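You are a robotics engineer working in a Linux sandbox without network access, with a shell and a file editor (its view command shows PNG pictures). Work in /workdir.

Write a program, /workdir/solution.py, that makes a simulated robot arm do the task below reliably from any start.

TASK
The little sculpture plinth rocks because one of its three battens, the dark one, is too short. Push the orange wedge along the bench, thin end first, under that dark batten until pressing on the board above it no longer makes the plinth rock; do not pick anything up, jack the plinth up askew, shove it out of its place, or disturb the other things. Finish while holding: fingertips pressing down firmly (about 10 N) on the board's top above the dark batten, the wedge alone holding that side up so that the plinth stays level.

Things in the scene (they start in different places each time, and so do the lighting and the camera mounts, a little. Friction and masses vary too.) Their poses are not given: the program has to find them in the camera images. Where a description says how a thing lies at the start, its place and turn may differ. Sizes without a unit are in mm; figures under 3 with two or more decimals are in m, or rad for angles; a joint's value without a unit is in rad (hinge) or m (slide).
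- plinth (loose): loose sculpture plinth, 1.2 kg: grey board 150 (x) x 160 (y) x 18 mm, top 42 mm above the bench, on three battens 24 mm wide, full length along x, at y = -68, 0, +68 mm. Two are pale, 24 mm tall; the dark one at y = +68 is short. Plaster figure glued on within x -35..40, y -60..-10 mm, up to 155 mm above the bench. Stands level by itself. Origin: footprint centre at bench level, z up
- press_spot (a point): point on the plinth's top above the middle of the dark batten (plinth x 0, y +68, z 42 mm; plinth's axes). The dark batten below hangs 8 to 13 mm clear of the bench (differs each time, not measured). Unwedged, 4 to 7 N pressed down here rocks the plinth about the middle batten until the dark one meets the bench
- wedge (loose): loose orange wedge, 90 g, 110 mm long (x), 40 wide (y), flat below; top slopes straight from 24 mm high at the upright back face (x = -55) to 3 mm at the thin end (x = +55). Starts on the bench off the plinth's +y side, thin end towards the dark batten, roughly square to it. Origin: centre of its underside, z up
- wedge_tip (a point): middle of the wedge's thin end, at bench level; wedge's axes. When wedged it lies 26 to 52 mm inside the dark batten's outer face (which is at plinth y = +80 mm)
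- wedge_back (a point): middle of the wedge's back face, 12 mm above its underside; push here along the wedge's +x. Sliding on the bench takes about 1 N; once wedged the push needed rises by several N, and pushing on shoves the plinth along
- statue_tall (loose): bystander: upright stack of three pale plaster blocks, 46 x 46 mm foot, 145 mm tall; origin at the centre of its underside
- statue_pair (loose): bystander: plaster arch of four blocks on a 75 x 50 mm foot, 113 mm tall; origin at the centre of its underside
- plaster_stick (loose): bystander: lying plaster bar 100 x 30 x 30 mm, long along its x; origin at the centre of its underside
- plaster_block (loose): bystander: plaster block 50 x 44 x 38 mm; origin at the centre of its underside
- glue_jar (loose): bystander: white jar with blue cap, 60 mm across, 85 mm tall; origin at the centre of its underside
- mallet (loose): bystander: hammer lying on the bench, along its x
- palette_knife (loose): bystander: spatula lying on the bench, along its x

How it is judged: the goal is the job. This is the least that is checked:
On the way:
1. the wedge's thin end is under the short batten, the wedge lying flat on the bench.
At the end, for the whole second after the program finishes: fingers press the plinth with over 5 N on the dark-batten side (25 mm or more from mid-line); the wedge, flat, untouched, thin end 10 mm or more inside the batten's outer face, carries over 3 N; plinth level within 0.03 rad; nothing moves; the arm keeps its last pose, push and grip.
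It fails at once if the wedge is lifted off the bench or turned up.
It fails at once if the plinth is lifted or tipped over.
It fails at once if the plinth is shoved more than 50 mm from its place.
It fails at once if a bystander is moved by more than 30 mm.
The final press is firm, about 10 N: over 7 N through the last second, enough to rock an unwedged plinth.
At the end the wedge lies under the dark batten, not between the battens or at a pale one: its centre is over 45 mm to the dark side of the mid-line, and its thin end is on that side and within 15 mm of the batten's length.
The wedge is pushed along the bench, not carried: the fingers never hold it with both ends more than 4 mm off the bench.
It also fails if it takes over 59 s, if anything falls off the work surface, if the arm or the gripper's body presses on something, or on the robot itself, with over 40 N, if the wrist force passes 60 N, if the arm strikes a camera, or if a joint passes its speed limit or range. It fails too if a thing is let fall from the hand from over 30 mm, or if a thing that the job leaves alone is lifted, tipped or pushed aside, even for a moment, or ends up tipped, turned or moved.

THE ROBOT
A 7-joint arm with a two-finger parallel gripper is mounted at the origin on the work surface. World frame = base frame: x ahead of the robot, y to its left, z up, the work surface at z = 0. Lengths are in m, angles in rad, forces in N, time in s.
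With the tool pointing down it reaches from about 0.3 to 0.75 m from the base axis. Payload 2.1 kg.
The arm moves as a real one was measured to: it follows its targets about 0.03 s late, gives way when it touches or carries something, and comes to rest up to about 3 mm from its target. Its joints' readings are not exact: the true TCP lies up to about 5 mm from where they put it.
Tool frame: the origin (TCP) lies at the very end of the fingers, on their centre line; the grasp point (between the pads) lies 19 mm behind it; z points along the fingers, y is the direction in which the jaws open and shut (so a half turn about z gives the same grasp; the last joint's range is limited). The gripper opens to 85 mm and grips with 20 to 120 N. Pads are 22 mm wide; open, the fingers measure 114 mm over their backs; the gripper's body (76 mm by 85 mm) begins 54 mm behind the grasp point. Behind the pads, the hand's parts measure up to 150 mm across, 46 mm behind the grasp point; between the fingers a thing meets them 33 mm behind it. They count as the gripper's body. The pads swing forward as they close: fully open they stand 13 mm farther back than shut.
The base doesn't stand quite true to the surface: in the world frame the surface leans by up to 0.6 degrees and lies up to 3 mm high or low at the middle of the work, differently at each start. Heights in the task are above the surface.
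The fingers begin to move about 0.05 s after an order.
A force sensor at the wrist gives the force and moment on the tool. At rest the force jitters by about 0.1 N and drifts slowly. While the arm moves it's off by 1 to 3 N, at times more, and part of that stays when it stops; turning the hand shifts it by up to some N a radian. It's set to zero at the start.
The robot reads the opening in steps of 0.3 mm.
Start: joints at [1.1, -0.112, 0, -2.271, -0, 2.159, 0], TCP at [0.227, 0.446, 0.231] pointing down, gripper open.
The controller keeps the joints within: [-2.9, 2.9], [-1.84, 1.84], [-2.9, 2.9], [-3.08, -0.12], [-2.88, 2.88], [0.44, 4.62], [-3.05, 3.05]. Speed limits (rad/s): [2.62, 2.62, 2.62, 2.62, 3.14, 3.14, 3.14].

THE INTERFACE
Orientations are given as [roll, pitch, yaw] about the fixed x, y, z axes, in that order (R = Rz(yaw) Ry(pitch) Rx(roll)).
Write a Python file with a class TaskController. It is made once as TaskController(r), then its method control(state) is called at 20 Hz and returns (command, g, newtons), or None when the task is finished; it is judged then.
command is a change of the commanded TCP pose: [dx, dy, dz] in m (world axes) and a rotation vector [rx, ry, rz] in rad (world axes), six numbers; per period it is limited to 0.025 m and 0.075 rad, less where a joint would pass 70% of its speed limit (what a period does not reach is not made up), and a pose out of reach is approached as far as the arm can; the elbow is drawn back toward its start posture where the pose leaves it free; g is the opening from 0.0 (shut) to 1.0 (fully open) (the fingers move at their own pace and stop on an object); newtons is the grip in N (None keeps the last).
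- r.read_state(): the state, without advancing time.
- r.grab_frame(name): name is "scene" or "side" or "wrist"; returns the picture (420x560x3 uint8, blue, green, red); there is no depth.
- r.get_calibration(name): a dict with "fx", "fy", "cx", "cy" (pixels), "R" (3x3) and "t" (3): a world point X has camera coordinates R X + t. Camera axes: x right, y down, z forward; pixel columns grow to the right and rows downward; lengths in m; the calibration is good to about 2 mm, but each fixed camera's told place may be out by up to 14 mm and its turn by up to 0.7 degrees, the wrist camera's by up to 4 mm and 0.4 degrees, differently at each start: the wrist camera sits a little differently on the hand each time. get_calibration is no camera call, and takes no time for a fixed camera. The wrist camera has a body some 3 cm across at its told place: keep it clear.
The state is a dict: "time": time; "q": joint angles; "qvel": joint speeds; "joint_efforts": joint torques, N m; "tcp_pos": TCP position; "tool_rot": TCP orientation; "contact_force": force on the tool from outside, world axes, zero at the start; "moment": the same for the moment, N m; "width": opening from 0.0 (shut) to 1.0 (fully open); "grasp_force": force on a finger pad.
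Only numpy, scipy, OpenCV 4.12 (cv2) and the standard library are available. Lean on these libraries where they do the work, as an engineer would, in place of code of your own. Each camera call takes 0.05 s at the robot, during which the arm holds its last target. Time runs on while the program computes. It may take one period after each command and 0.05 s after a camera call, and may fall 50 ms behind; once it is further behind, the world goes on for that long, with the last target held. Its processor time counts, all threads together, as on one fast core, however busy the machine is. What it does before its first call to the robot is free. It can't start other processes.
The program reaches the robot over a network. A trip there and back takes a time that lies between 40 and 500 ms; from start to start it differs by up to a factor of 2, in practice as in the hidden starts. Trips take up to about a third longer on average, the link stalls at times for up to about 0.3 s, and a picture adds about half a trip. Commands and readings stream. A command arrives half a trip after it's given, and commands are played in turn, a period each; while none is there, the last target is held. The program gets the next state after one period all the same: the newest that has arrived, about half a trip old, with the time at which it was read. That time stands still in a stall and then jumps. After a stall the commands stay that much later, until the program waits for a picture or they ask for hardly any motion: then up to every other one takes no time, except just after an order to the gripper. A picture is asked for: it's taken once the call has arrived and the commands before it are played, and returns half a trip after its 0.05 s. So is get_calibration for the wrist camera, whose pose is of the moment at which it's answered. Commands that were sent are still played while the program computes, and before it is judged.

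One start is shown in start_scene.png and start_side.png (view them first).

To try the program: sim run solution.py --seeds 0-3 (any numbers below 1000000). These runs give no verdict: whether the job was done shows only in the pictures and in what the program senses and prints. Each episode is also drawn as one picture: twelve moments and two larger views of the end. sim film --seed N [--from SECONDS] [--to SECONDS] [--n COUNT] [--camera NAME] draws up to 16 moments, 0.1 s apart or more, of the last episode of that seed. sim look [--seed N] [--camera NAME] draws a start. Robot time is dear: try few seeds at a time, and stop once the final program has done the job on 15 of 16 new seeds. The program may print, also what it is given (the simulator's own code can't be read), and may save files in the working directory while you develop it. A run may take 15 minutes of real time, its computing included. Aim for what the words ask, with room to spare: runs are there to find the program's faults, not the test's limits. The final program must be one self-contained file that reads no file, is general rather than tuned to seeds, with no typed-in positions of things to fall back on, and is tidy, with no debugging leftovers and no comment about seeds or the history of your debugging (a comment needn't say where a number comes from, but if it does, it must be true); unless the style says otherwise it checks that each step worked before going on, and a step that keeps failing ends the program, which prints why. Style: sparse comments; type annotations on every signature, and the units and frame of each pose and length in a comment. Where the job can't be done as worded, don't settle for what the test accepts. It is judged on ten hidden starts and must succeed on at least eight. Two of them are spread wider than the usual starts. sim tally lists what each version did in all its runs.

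View /workdir/start_scene.png

View /workdir/start_side.png

```bash
cd /workdir; ls -la; sim --help; sim run --help; sim look --help; sim film --help; nproc; python3 -V
```

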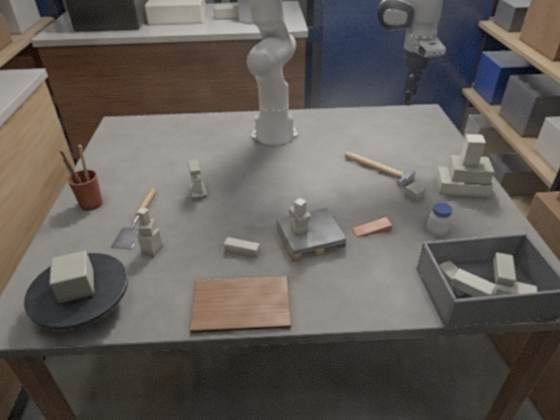

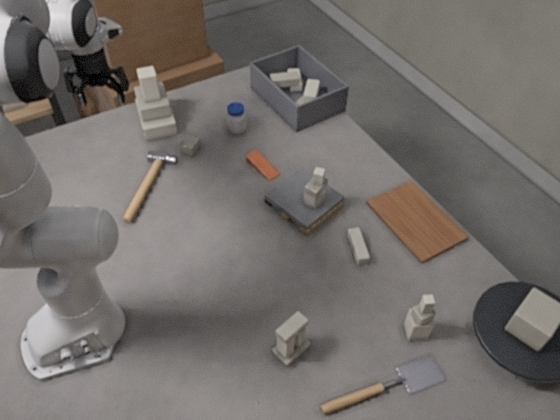

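```text
total 616
drwxr-xr-x  3 agent agent   4096 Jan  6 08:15 .
drwxr-xr-x 23 root  root    4096 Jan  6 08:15 ..
drwxr-xr-x  2 agent agent   4096 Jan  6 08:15 pics
-rw-r--r--  1 agent agent 298788 Jan  1  1970 start_scene.png
-rw-r--r--  1 agent agent 315713 Jan  1  1970 start_side.png
usage: sim [-h] {run,look,film,tally} ...

positional arguments:
  {run,look,film,tally}

options:
  -h, --help            show this help message and exit
usage: sim run [-h] [--seeds SEEDS] [--film] program

positional arguments:
  program

options:
  -h, --help     show this help message and exit
  --seeds SEEDS
  --film
usage: sim look [-h] [--seed SEED] [--camera CAMERA]

options:
  -h, --help       show this help message and exit
  --seed SEED
  --camera CAMERA
usage: sim film [-h] [--seed SEED] [--from START] [--to STOP] [--n N]
                [--camera CAMERA]

options:
  -h, --help       show this help message and exit
  --seed SEED
  --from START
  --to STOP
  --n N
  --camera CAMERA
4
Python 3.13.15
```

```bash
cd /workdir; for s in 0 1 2 3 4 5 6 7; do sim look --seed $s; done; sim look --seed 0 --camera wrist; ls pics; python3 -c "import cv2,scipy,numpy;print(cv2.__version__,scipy.__version__,numpy.__version__)"; pip list 2>/dev/null
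```

```text
picture: /workdir/pics/look_1.png
picture: /workdir/pics/look_2.png
picture: /workdir/pics/look_3.png
picture: /workdir/pics/look_4.png
picture: /workdir/pics/look_5.png
picture: /workdir/pics/look_6.png
picture: /workdir/pics/look_7.png
picture: /workdir/pics/look_8.png
picture: /workdir/pics/look_9.png
look_1.png
look_2.png
look_3.png
look_4.png
look_5.png
look_6.png
look_7.png
look_8.png
look_9.png
4.12.0 1.16.1 2.3.5
```

```bash
cd /workdir; python3 -c "
import cv2,numpy as np
I=[cv2.imread(f'pics/look_{i}.png') for i in range(1,10)]
print([i.shape for i in I])
"
```

View /workdir/pics/look_1.png

View /workdir/pics/look_9.png

```text
[(420, 560, 3), (420, 560, 3), (420, 560, 3), (420, 560, 3), (420, 560, 3), (420, 560, 3), (420, 560, 3), (420, 560, 3), (420, 560, 3)]
```

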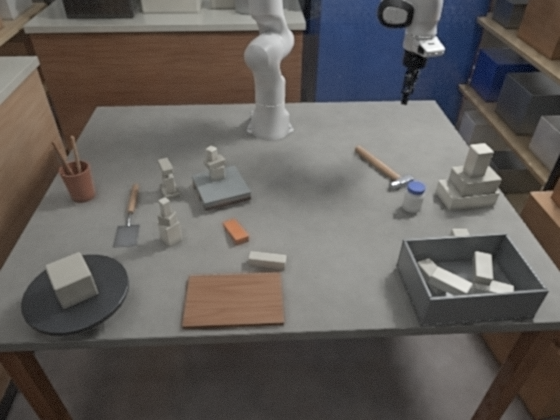

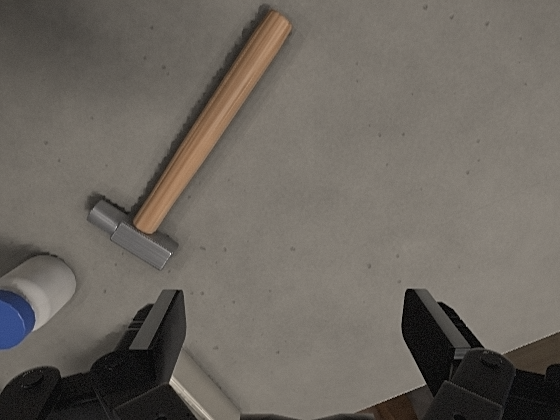

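```bash
cd /workdir; for s in 8 9 10 11 12 13 14 15 16 17 18 19 20 21 22 23; do sim look --seed $s; done >/dev/null; python3 -c "
import cv2,numpy as np
I=[cv2.imread(f'pics/look_{i}.png')[90:340,40:540] for i in list(range(1,9))+list(range(10,26))]
for k in range(2):
  cv2.imwrite(f'm{k}.png',np.vstack([np.hstack(I[12*k+3*j:12*k+3*j+3]) for j in range(4)]))
"
```

View /workdir/m0.png

View /workdir/m1.png

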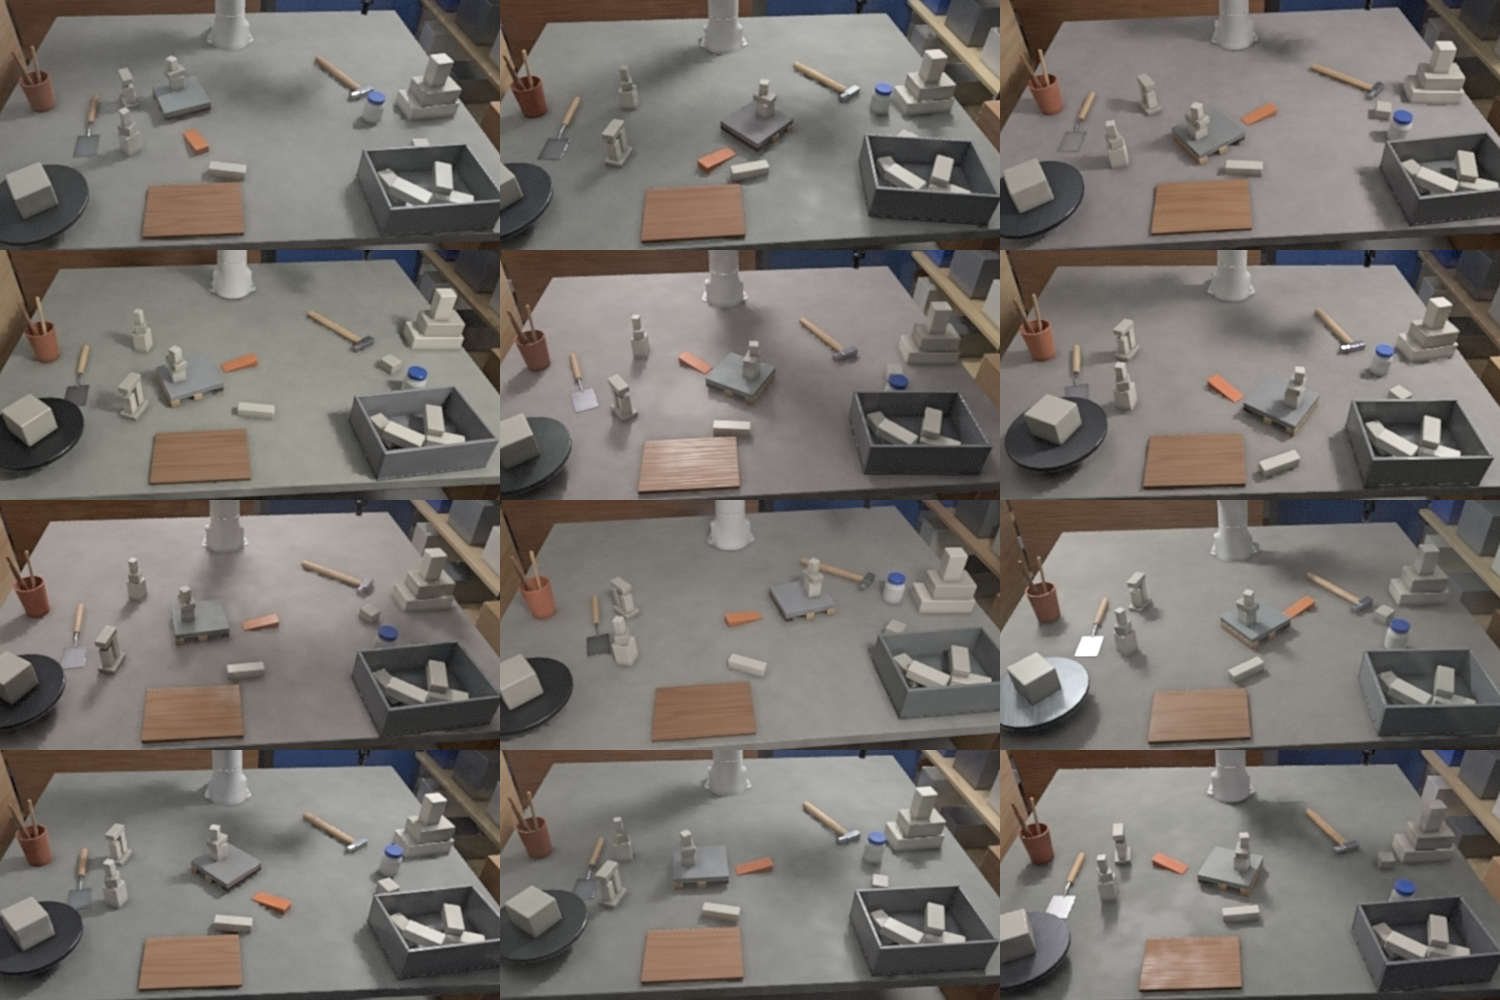

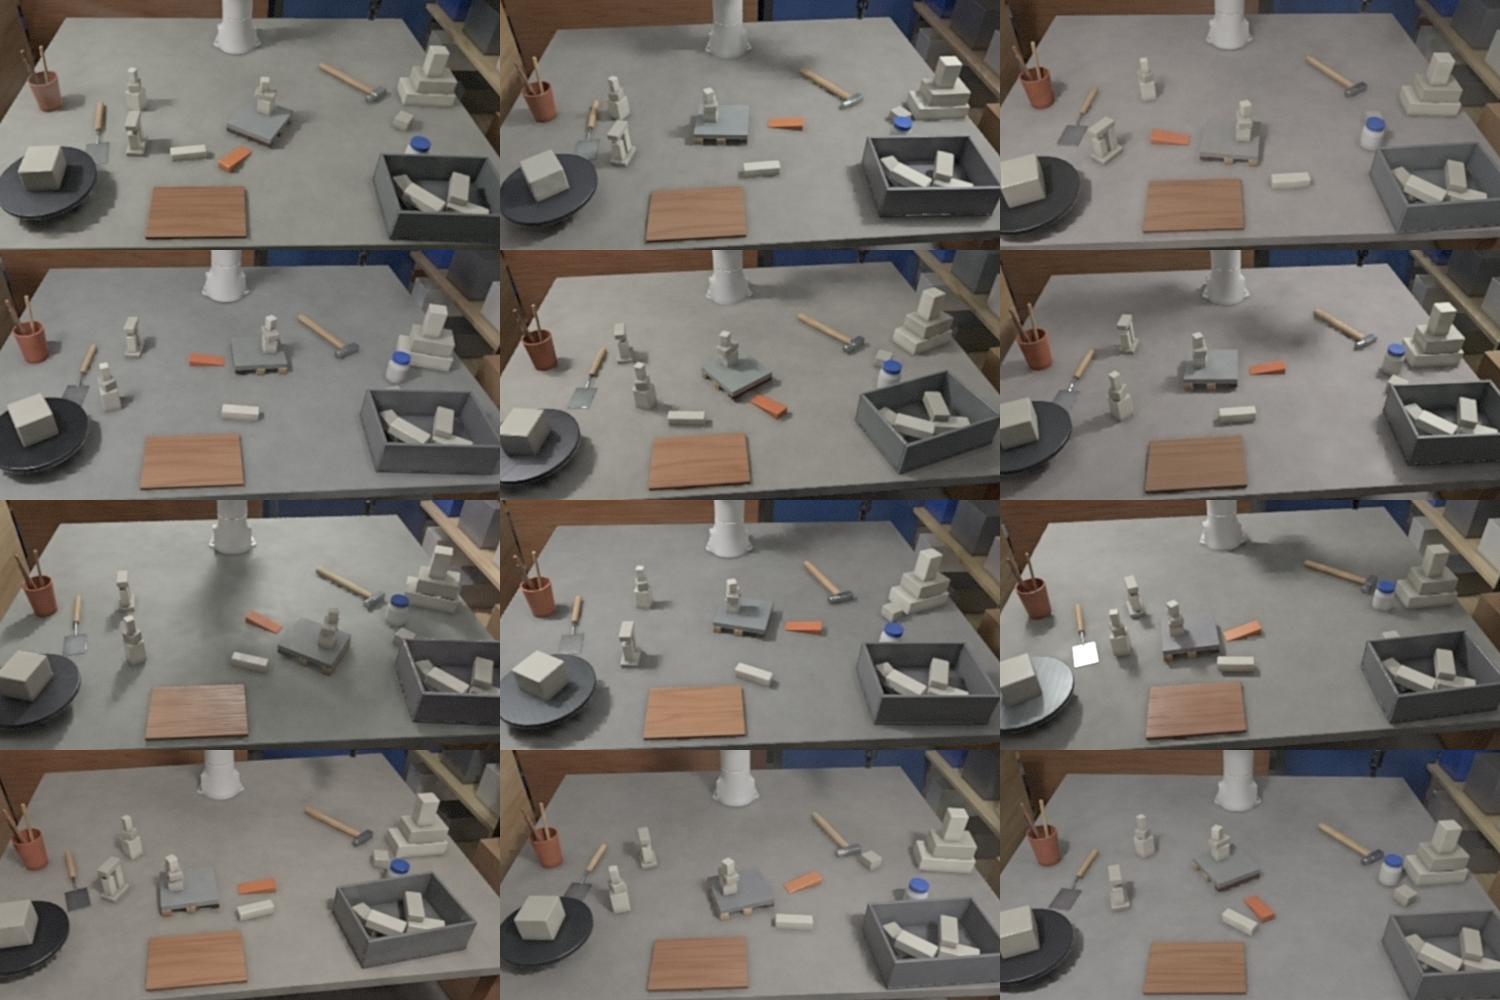

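```bash
cd /workdir; mkdir -p d; cat > probe0.py <<'E'
import numpy as np, pickle, time
class TaskController:
    def __init__(s,r): s.r=r
    def control(s,st):
        r=s.r; D={'st':st}
        for n in ('scene','side','wrist'):
            D[n]=(r.grab_frame(n),r.get_calibration(n))
            c=D[n][1]; R=np.array(c['R']); print(n,c['fx'],c['fy'],c['cx'],c['cy'],-R.T@np.array(c['t']),R.round(3).tolist(), r.read_state()['time'])
        print(st)
        pickle.dump(D,open(f'/workdir/d/p0_{time.time_ns()}.pkl','wb'))
        return None
E
sim run probe0.py --seeds 0-1; ls d pics
```

```text
seed 0: ran (1.74 s)
  peaks (forces smoothed over 0.04 s; joint_speed as a share of its limit): {'wrist_N': 0.05, 'joint_speed': 0.0}
  printed:
    scene 443.8472672850518 443.8472672850518 275.9635232525319 206.25301234566075 [ 1.57000531 -0.0652848   0.89127068] [[0.053, 0.998, 0.016], [0.621, -0.02, -0.783], [-0.782, 0.052, -0.621]] 0.1083
    side 520.6065108687335 520.6065108687335 287.56866936780784 218.1735291338926 [ 0.06506305 -0.72845253  1.07393289] [[0.83, -0.558, -0.005], [-0.429, -0.633, -0.644], [0.356, 0.537, -0.765]] 0.2333
    wrist 375.2535635900119 375.2535635900119 277.44331413947765 211.99261373091045 [0.19435642 0.37217205 0.37322693] [[-0.891, 0.453, 0.001], [0.431, 0.848, 0.308], [0.139, 0.274, -0.952]] 0.4167
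    {'time': 0.0, 'q': array([ 1.09999413e+00, -1.12599881e-01,  1.05981814e-05, -2.27305733e+00,
           -2.84735931e-05,  2.15854006e+00,  1.06498129e-05]), 'qvel': array([-0.0008395 , -0.00014191, -0.00056875,  0.00067213,  0.00046429,
            0.00137151, -0.00024378]), 'joint_efforts': array([ -0.088018  , -27.17455003,  -0.17146384,  23.70942358,
             0.66005875,   2.72264163,  -0.0610286 ]), 'tcp_pos': array([0.22633062, 0.44467855, 0.2307342 ]), 'tool_rot': array([3.14156778e+00, 1.91739608e-03, 1.10000980e+00]), 'contact_force': array([0., 0., 0.]), 'moment': array([-0.00236366, -0.0015289 , -0.00355532]), 'grasp_force': 0.0, 'width': 0.9985011709601873}
seed 1: ran (1.73 s)
  peaks (forces smoothed over 0.04 s; joint_speed as a share of its limit): {'wrist_N': 0.03, 'joint_speed': 0.0}
  printed:
    scene 443.8472672850518 443.8472672850518 275.9635232525319 206.25301234566075 [ 1.58304049 -0.07894107  0.83434797] [[0.075, 0.997, 0.01], [0.603, -0.037, -0.797], [-0.794, 0.066, -0.604]] 0.1
    side 520.6065108687335 520.6065108687335 287.56866936780784 218.1735291338926 [ 0.07371784 -0.70836801  1.09470744] [[0.812, -0.583, -0.026], [-0.467, -0.623, -0.627], [0.35, 0.522, -0.778]] 0.225
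    wrist 375.2535635900119 375.2535635900119 277.44331413947765 211.99261373091045 [0.19435791 0.37217259 0.37322405] [[-0.891, 0.453, 0.001], [0.431, 0.848, 0.308], [0.139, 0.274, -0.952]] 0.4083
    {'time': 0.0, 'q': array([ 1.10000121e+00, -1.12588101e-01,  1.24944629e-06, -2.27305903e+00,
           -2.72508750e-05,  2.15855494e+00, -2.89353578e-06]), 'qvel': array([-0.00063602, -0.00049016,  0.00093926,  0.00047493,  0.00027962,
            0.00104559,  0.00079979]), 'joint_efforts': array([ -0.20978627, -26.92321212,  -0.30210724,  23.80683755,
             0.67580851,   2.74725476,  -0.0615656 ]), 'tcp_pos': array([0.22633233, 0.4446802 , 0.23072885]), 'tool_rot': array([3.14156987e+00, 1.91598754e-03, 1.10002045e+00]), 'contact_force': array([0., 0., 0.]), 'moment': array([ 0.00350842, -0.00802711,  0.0023749 ]), 'grasp_force': 0.0, 'width': 0.9985011709601873}
2 run
d:
p0_1799223559476301808.pkl
p0_1799223559680721096.pkl

pics:
look_1.png
look_10.png
look_11.png
look_12.png
look_13.png
look_14.png
look_15.png
look_16.png
look_17.png
look_18.png
look_19.png
look_2.png
look_20.png
look_21.png
look_22.png
look_23.png
look_24.png
look_25.png
look_3.png
look_4.png
look_5.png
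look_6.png
look_7.png
look_8.png
look_9.png
```

```bash
cd /workdir; cat > t1.py <<'E'
import cv2,numpy as np
out=[]
for i in list(range(1,9))+list(range(10,26)):
    im=cv2.imread(f'pics/look_{i}.png')
    f=im.astype(np.float32)+1
    b,g,r=cv2.split(f)
    o=(r-g)/(r+g)
    m=(o>0.14)&(r>70)&(r>b*1.3)
    n,lab,stt,cen=cv2.connectedComponentsWithStats(m.astype(np.uint8))
    s=''
    for k in range(1,n):
        if 100<stt[k,4]<6000 and 120<cen[k][1]<320 and 50<cen[k][0]<450:
            px=im[lab==k]; md=np.median(px,0)
            s+=f' | {cen[k].astype(int)} a{stt[k,4]} {md.astype(int)} o{np.median(o[lab==k]):.2f}'
    print(i,s)
E
python3 t1.py
```

```text
1  | [ 78 181] a728 [53 63 88] o0.17 | [235 231] a301 [ 94 127 183] o0.18
2  | [ 70 186] a694 [38 49 79] o0.23 | [254 249] a420 [113 137 194] o0.18 | [210 290] a278 [ 89 109 145] o0.14 | [200 319] a234 [ 89 109 145] o0.14
3  | [ 85 184] a935 [ 59  73 110] o0.21 | [299 203] a360 [ 91 124 183] o0.19 | [260 278] a150 [ 84 111 148] o0.14 | [222 287] a421 [ 82 108 144] o0.14 | [219 300] a165 [ 82 108 145] o0.14
4  | [ 82 182] a859 [ 59  75 112] o0.20 | [280 203] a349 [ 86 119 178] o0.20
5  | [ 73 190] a792 [53 61 89] o0.18 | [234 203] a236 [127 147 204] o0.15
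6  | [ 77 179] a979 [ 56  71 108] o0.21 | [263 228] a462 [106 137 207] o0.21
7  | [ 72 186] a872 [44 55 91] o0.24
8  | [ 78 186] a1046 [ 70  88 130] o0.21 | [281 207] a340 [ 88 120 175] o0.19 | [224 283] a110 [ 76  97 129] o0.14 | [215 304] a168 [ 76  98 131] o0.14
10  | [ 83 192] a737 [52 63 90] o0.17 | [340 197] a271 [102 135 193] o0.18
11  | [ 74 184] a856 [49 61 93] o0.21 | [312 242] a423 [ 98 133 196] o0.20
12  | [ 75 177] a823 [50 59 84] o0.17 | [294 206] a339 [ 93 117 170] o0.18
13  | [ 77 182] a769 [46 56 87] o0.21 | [208 204] a358 [115 141 207] o0.19
14  | [ 88 193] a188 [58 71 97] o0.16 | [273 248] a414 [ 83 119 177] o0.20 | [229 294] a956 [ 81 105 140] o0.14 | [260 295] a188 [ 80 103 138] o0.14 | [223 315] a125 [ 82 105 140] o0.14
15  | [ 79 191] a796 [53 67 97] o0.19 | [326 213] a312 [ 93 130 187] o0.19
16  | [ 77 178] a918 [ 58  73 113] o0.22 | [208 227] a423 [ 90 117 174] o0.20
17  | [ 71 181] a1002 [ 58  71 109] o0.22 | [245 200] a352 [ 84 111 171] o0.22
18  | [ 81 191] a720 [40 53 85] o0.23 | [309 245] a457 [ 80 111 173] o0.22 | [216 284] a150 [ 89 115 153] o0.14 | [248 300] a141 [ 88 113 151] o0.14 | [261 312] a592 [ 87 112 150] o0.14
19  | [ 75 189] a834 [47 59 92] o0.23 | [308 208] a356 [ 88 115 175] o0.21
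20  | [ 80 185] a822 [48 60 93] o0.22 | [301 212] a296 [100 122 170] o0.17
21  | [ 79 186] a863 [ 54  68 103] o0.20 | [344 216] a367 [ 93 125 189] o0.21
22  | [ 74 189] a677 [46 57 86] o0.20 | [285 221] a305 [115 146 201] o0.16
23  | [ 69 187] a1078 [ 59  73 115] o0.23 | [297 226] a434 [ 82 114 173] o0.21 | [226 290] a1671 [ 86 112 150] o0.15
24  | [ 86 187] a877 [ 61  76 116] o0.21 | [343 221] a317 [100 131 186] o0.17
25  | [ 85 185] a853 [ 62  76 113] o0.20 | [299 248] a395 [ 81 107 165] o0.21
```

```bash
cd /workdir; cat > probe1.py <<'E'
import numpy as np, pickle, time, cv2
from scipy.spatial.transform import Rotation as Rot
def project(c,P):
    X=P@np.array(c['R']).T+np.array(c['t'])
    return np.stack([c['fx']*X[...,0]/X[...,2]+c['cx'],c['fy']*X[...,1]/X[...,2]+c['cy']],-1)
def cands(im,c):
    res=0.002
    gx,gy=np.meshgrid(np.arange(0.15,0.9,res),np.arange(-0.55,0.55,res))
    uv=project(c,np.stack([gx,gy,0*gx+0.012],-1)).astype(np.float32)
    b,g,r=cv2.split(cv2.GaussianBlur(im.astype(np.float32),(0,0),0.8))
    o=cv2.remap(r-g-0.5*(g-b),uv[...,0],uv[...,1],cv2.INTER_LINEAR)
    out=[]
    for th in (12,17,23,30):
        n,lab,st,_=cv2.connectedComponentsWithStats((o>th).astype(np.uint8))
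        for k in range(1,n):
            if not 500<st[k,4]<2400: continue
            m=lab==k; P=np.stack([gx[m],gy[m]],1); w,V=np.linalg.eigh(np.cov(P.T)); W,L=np.sqrt(12*w)
            if 0.08<L<0.15 and 0.025<W<0.075: out.append((o[m].mean(),P.mean(0),np.arctan2(V[1,1],V[0,1]),L,W,th))
    return sorted(out,key=lambda a:-a[0])
def down(yaw): return Rot.from_euler('xyz',[np.pi,0,yaw])
class TaskController:
    def __init__(s,r): s.r=r; s.g=s.run(); s.D={}
    def control(s,st):
        s.st=st
        return next(s.g,None)
    def go(s,p,R,v=0.3,w=1.2):
        p0,R0=s.p,s.R; rv=(R*R0.inv()).as_rotvec()
        n=int(max(np.linalg.norm(p-p0)/v,np.linalg.norm(rv)/w,0.3)*1.57*20)+1
        u=np.diff(0.5-0.5*np.cos(np.linspace(0,np.pi,n+1)))
        for d in u: yield (np.r_[(p-p0)*d,rv*d],0.2,None)
        s.p,s.R=p,R
    def wait(s,n):
        for i in range(n): yield (np.zeros(6),0.2,None)
    def snap(s,key,n='wrist'):
        s.D[key]=(s.r.grab_frame(n),s.r.get_calibration(n),s.r.read_state()); return s.D[key][:2]
    def run(s):
        s.p=np.array(s.st['tcp_pos']); s.R=Rot.from_euler('xyz',s.st['tool_rot'])
        C=[cands(*s.snap(n,n)) for n in('scene','side')]
        for c in C: print([(round(a[0]),a[1].round(3).tolist(),round(a[2]%np.pi,2),round(a[3],3),round(a[4],3)) for a in c[:5]])
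        a=max(C[0]+C[1],key=lambda a:a[0])
        yaw=(a[2]+np.pi/2+np.pi/2-0.3)%np.pi-np.pi/2+0.3
        ex=np.array([np.cos(yaw),np.sin(yaw)])
        yield from s.go(np.r_[a[1]+0.0*ex,0.23],down(yaw))
        yield from s.wait(6)
        s.snap('v1'); print(s.p,s.D['v1'][2]['tcp_pos'],s.D['v1'][2]['time'],s.D['v1'][2]['contact_force'])
        pickle.dump(s.D,open(f'/workdir/d/p1_{time.time_ns()}.pkl','wb'))
E
sim run probe1.py --seeds 0-7; python3 -c "
import pickle,glob,cv2,numpy as np
I=[pickle.load(open(f,'rb'))['v1'][0] for f in sorted(glob.glob('d/p1_*'))]
I.append(I[0]*0)
cv2.imwrite('m0.png',np.vstack([np.hstack(I[3*j:3*j+3]) for j in range(3)]))"
```

View /workdir/m0.png

```text
seed 0: ran (5.6 s)
  peaks (forces smoothed over 0.04 s; joint_speed as a share of its limit): {'wrist_N': 0.72, 'joint_speed': 0.18}
  printed:
    [(39, [0.571, -0.12], np.float64(0.49), np.float64(0.086), np.float64(0.036)), (36, [0.573, -0.119], np.float64(0.47), np.float64(0.096), np.float64(0.042)), (34, [0.573, -0.119], np.float64(0.45), np.float64(0.104), np.float64(0.047)), (31, [0.574, -0.119], np.float64(0.44), np.float64(0.111), np.float64(0.051))]
    [(45, [0.585, -0.123], np.float64(0.48), np.float64(0.12), np.float64(0.04)), (43, [0.585, -0.123], np.float64(0.48), np.float64(0.125), np.float64(0.045)), (40, [0.586, -0.123], np.float64(0.49), np.float64(0.129), np.float64(0.049)), (38, [0.586, -0.123], np.float64(0.49), np.float64(0.133), np.float64(0.053))]
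    [ 0.58537046 -0.12348023  0.23      ] [ 0.58594878 -0.12229415  0.22940972] 4.275 [ 0.52961029 -1.41038369  0.00803596]
seed 1: ran (5.58 s)
  peaks (forces smoothed over 0.04 s; joint_speed as a share of its limit): {'wrist_N': 0.81, 'joint_speed': 0.21}
  printed:
    [(42, [0.685, -0.058], np.float64(2.14), np.float64(0.095), np.float64(0.041)), (39, [0.686, -0.058], np.float64(2.16), np.float64(0.101), np.float64(0.047)), (37, [0.686, -0.058], np.float64(2.18), np.float64(0.106), np.float64(0.052)), (34, [0.687, -0.058], np.float64(2.2), np.float64(0.11), np.float64(0.057))]
    [(47, [0.66, -0.071], np.float64(2.39), np.float64(0.105), np.float64(0.044)), (45, [0.66, -0.072], np.float64(2.38), np.float64(0.108), np.float64(0.049)), (42, [0.66, -0.072], np.float64(2.38), np.float64(0.111), np.float64(0.054)), (39, [0.66, -0.072], np.float64(2.38), np.float64(0.115), np.float64(0.058))]
    [ 0.65976219 -0.0713071   0.23      ] [ 0.66008933 -0.07055323  0.22923554] 4.2583 [-0.18292243 -0.21391942  0.00806077]
seed 2: ran (4.48 s)
  peaks (forces smoothed over 0.04 s; joint_speed as a share of its limit): {'wrist_N': 1.0, 'joint_speed': 0.15}
  printed:
    [(41, [0.497, 0.071], np.float64(2.21), np.float64(0.118), np.float64(0.046)), (38, [0.497, 0.071], np.float64(2.23), np.float64(0.124), np.float64(0.054)), (35, [0.497, 0.071], np.float64(2.25), np.float64(0.13), np.float64(0.061))]
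    [(44, [0.508, 0.072], np.float64(1.93), np.float64(0.117), np.float64(0.044)), (41, [0.508, 0.072], np.float64(1.92), np.float64(0.121), np.float64(0.05)), (38, [0.508, 0.072], np.float64(1.92), np.float64(0.127), np.float64(0.056)), (34, [0.508, 0.073], np.float64(1.91), np.float64(0.132), np.float64(0.064))]
    [0.50779923 0.07207356 0.23      ] [0.50768735 0.07234843 0.23020986] 3.15 [ 0.10808958 -0.31652886  0.02262444]
seed 3: ran (4.73 s)
  peaks (forces smoothed over 0.04 s; joint_speed as a share of its limit): {'wrist_N': 0.9, 'joint_speed': 0.16}
  printed:
    [(43, [0.501, 0.001], np.float64(2.01), np.float64(0.108), np.float64(0.044)), (40, [0.501, 0.001], np.float64(2.02), np.float64(0.113), np.float64(0.051)), (37, [0.501, 0.001], np.float64(2.04), np.float64(0.117), np.float64(0.057)), (34, [0.501, 0.001], np.float64(2.05), np.float64(0.121), np.float64(0.062))]
    [(42, [0.486, -0.009], np.float64(1.74), np.float64(0.113), np.float64(0.038)), (40, [0.486, -0.009], np.float64(1.74), np.float64(0.117), np.float64(0.043)), (38, [0.486, -0.008], np.float64(1.74), np.float64(0.121), np.float64(0.047)), (35, [0.486, -0.008], np.float64(1.74), np.float64(0.124), np.float64(0.051))]
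    [0.50056598 0.00089129 0.23      ] [0.50031119 0.00127542 0.23017173] 3.4167 [-0.08804314 -0.21014307 -0.27539078]
seed 4: ran (5.52 s)
  peaks (forces smoothed over 0.04 s; joint_speed as a share of its limit): {'wrist_N': 0.79, 'joint_speed': 0.23}
  printed:
    [(41, [0.405, -0.119], np.float64(0.72), np.float64(0.125), np.float64(0.043)), (38, [0.405, -0.12], np.float64(0.71), np.float64(0.132), np.float64(0.052)), (35, [0.404, -0.12], np.float64(0.69), np.float64(0.139), np.float64(0.059))]
    [(53, [0.426, -0.117], np.float64(0.88), np.float64(0.109), np.float64(0.044)), (49, [0.426, -0.116], np.float64(0.89), np.float64(0.113), np.float64(0.048)), (46, [0.426, -0.117], np.float64(0.89), np.float64(0.119), np.float64(0.052)), (40, [0.425, -0.117], np.float64(0.89), np.float64(0.127), np.float64(0.059))]
    [ 0.42559669 -0.11657686  0.23      ] [ 0.42486958 -0.11558664  0.23050737] 4.1833 [0.277332   0.96960161 0.0873999 ]
seed 5: ran (5.25 s)
  peaks (forces smoothed over 0.04 s; joint_speed as a share of its limit): {'wrist_N': 0.77, 'joint_speed': 0.17}
  printed:
    [(51, [0.585, -0.052], np.float64(0.65), np.float64(0.127), np.float64(0.047)), (47, [0.585, -0.052], np.float64(0.65), np.float64(0.131), np.float64(0.053)), (44, [0.585, -0.052], np.float64(0.65), np.float64(0.136), np.float64(0.058)), (41, [0.585, -0.052], np.float64(0.64), np.float64(0.141), np.float64(0.063))]
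    [(53, [0.587, -0.035], np.float64(0.8), np.float64(0.105), np.float64(0.044)), (50, [0.586, -0.035], np.float64(0.81), np.float64(0.111), np.float64(0.047)), (47, [0.586, -0.035], np.float64(0.81), np.float64(0.116), np.float64(0.051)), (43, [0.586, -0.035], np.float64(0.81), np.float64(0.122), np.float64(0.055))]
    [ 0.58683205 -0.03463939  0.23      ] [ 0.58724668 -0.0333693   0.22945413] 3.925 [ 0.33641033 -0.64854104 -0.08030139]
seed 6: ran (4.45 s)
  peaks (forces smoothed over 0.04 s; joint_speed as a share of its limit): {'wrist_N': 1.01, 'joint_speed': 0.15}
  printed:
    [(29, [0.518, 0.082], np.float64(1.85), np.float64(0.108), np.float64(0.041)), (27, [0.519, 0.084], np.float64(1.86), np.float64(0.115), np.float64(0.054)), (24, [0.519, 0.084], np.float64(1.88), np.float64(0.122), np.float64(0.064))]
    [(42, [0.527, 0.101], np.float64(1.58), np.float64(0.122), np.float64(0.043)), (40, [0.527, 0.101], np.float64(1.58), np.float64(0.127), np.float64(0.048)), (37, [0.527, 0.101], np.float64(1.57), np.float64(0.133), np.float64(0.055)), (34, [0.527, 0.101], np.float64(1.57), np.float64(0.139), np.float64(0.061)), (24, [0.883, -0.186], np.float64(1.38), np.float64(0.081), np.float64(0.037))]
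    [0.52692227 0.10068909 0.23      ] [0.52702508 0.10092195 0.22985789] 3.125 [ 0.39751287 -0.48771302  0.18432752]
seed 7: ran (4.7 s)
  peaks (forces smoothed over 0.04 s; joint_speed as a share of its limit): {'wrist_N': 0.89, 'joint_speed': 0.16}
  printed:
    [(40, [0.487, 0.014], np.float64(1.75), np.float64(0.097), np.float64(0.046)), (37, [0.487, 0.014], np.float64(1.76), np.float64(0.102), np.float64(0.055)), (34, [0.487, 0.014], np.float64(1.77), np.float64(0.108), np.float64(0.063)), (31, [0.487, 0.014], np.float64(1.78), np.float64(0.112), np.float64(0.07))]
    [(41, [0.493, 0.016], np.float64(1.99), np.float64(0.097), np.float64(0.038)), (38, [0.493, 0.015], np.float64(1.98), np.float64(0.102), np.float64(0.044)), (36, [0.493, 0.015], np.float64(1.96), np.float64(0.107), np.float64(0.049)), (33, [0.493, 0.014], np.float64(1.95), np.float64(0.111), np.float64(0.054))]
    [0.49334388 0.01556118 0.23      ] [0.49311454 0.01595351 0.23017055] 3.375 [ 0.10202151 -0.26276954  0.05909738]
seed 0 drawn, picture: /workdir/pics/film_10_0.png
seed 1 drawn, picture: /workdir/pics/film_10_1.png
seed 2 drawn, picture: /workdir/pics/film_10_2.png
seed 3 drawn, picture: /workdir/pics/film_10_3.png
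seed 4 drawn, picture: /workdir/pics/film_10_4.png
seed 5 drawn, picture: /workdir/pics/film_10_5.png
seed 6 drawn, picture: /workdir/pics/film_10_6.png
seed 7 drawn, picture: /workdir/pics/film_10_7.png
8 run
```

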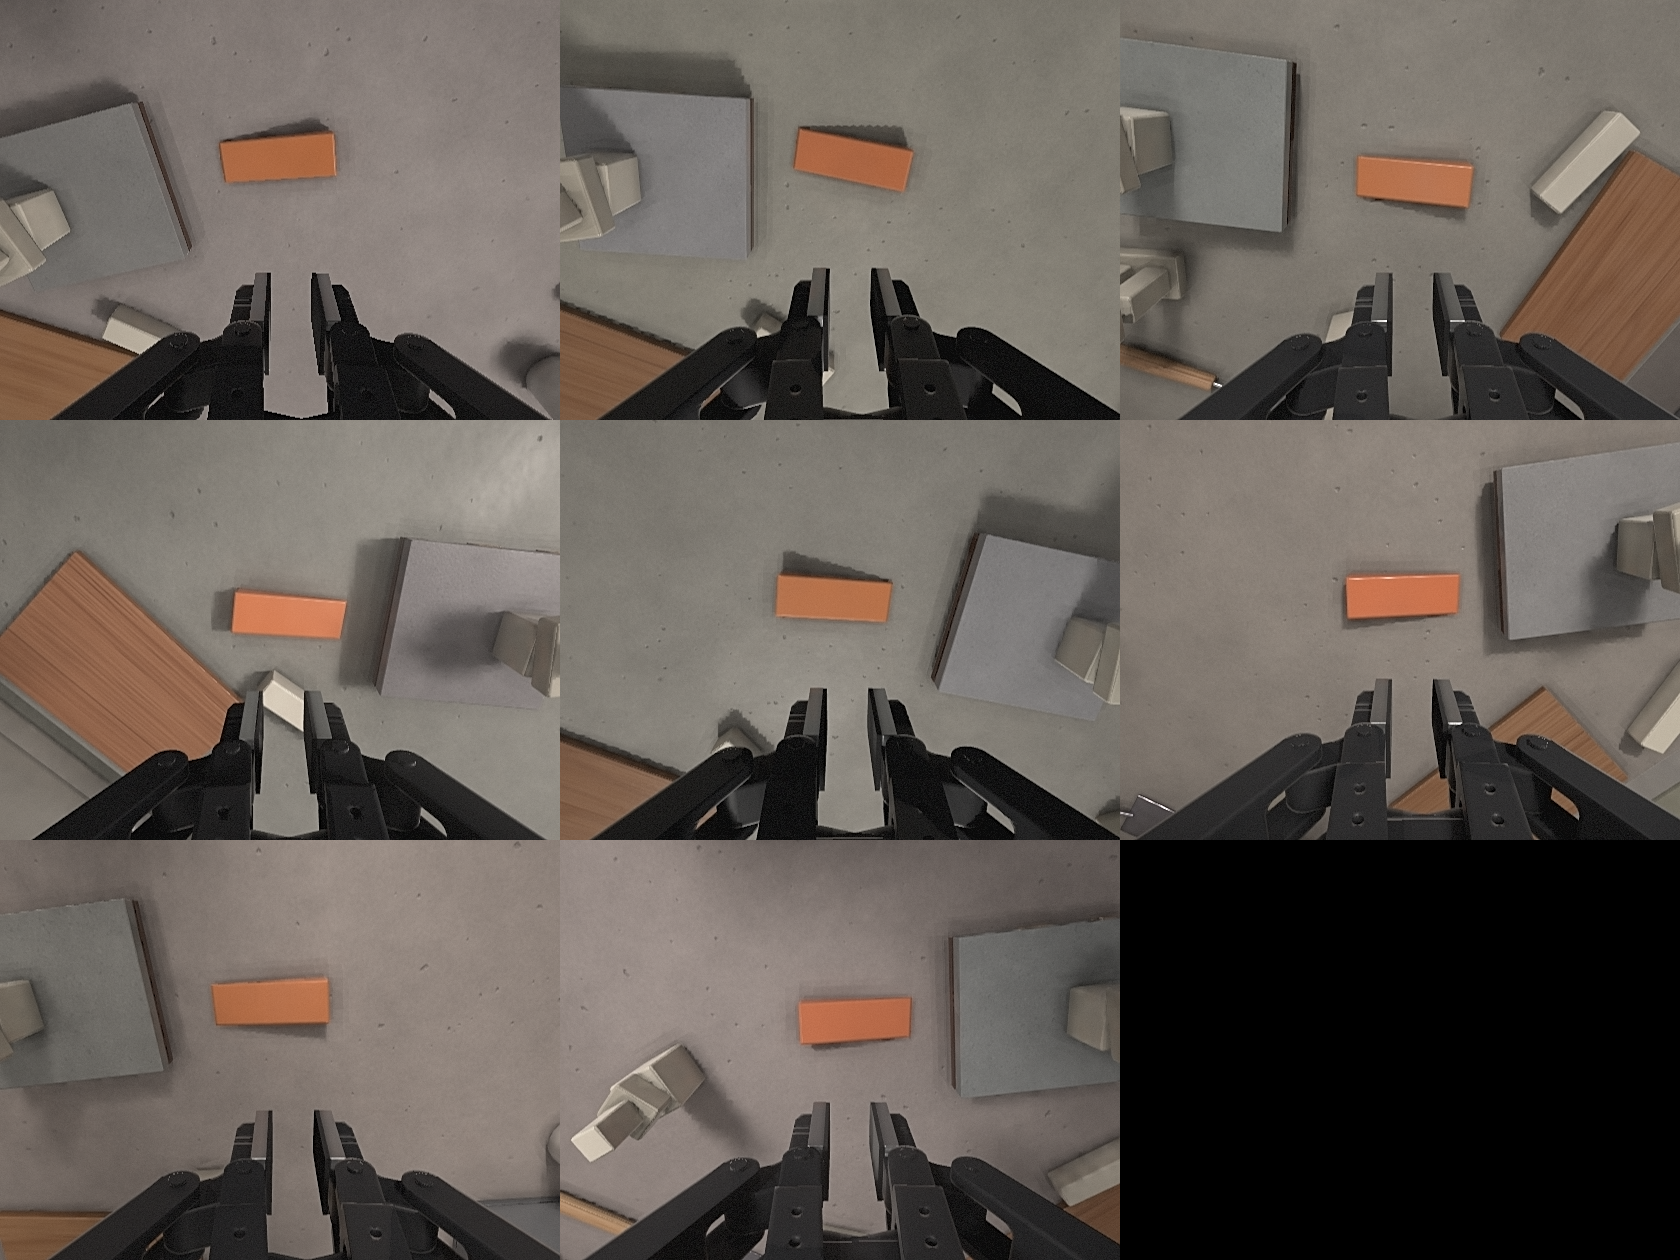

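```bash
cd /workdir; python3 -c "
import cv2,numpy as np
m=cv2.imread('m0.png')
a=m[80:280,90:350]; b=m[520:720,200:460]; c=m[520:720,760:1020]; d=m[70:270,700:960]
cv2.imwrite('m1.png',cv2.resize(np.vstack([np.hstack([a,b]),np.hstack([c,d])]),None,fx=3,fy=3,interpolation=cv2.INTER_CUBIC))"
```

View /workdir/m1.png

View /workdir/pics/film_10_1.png

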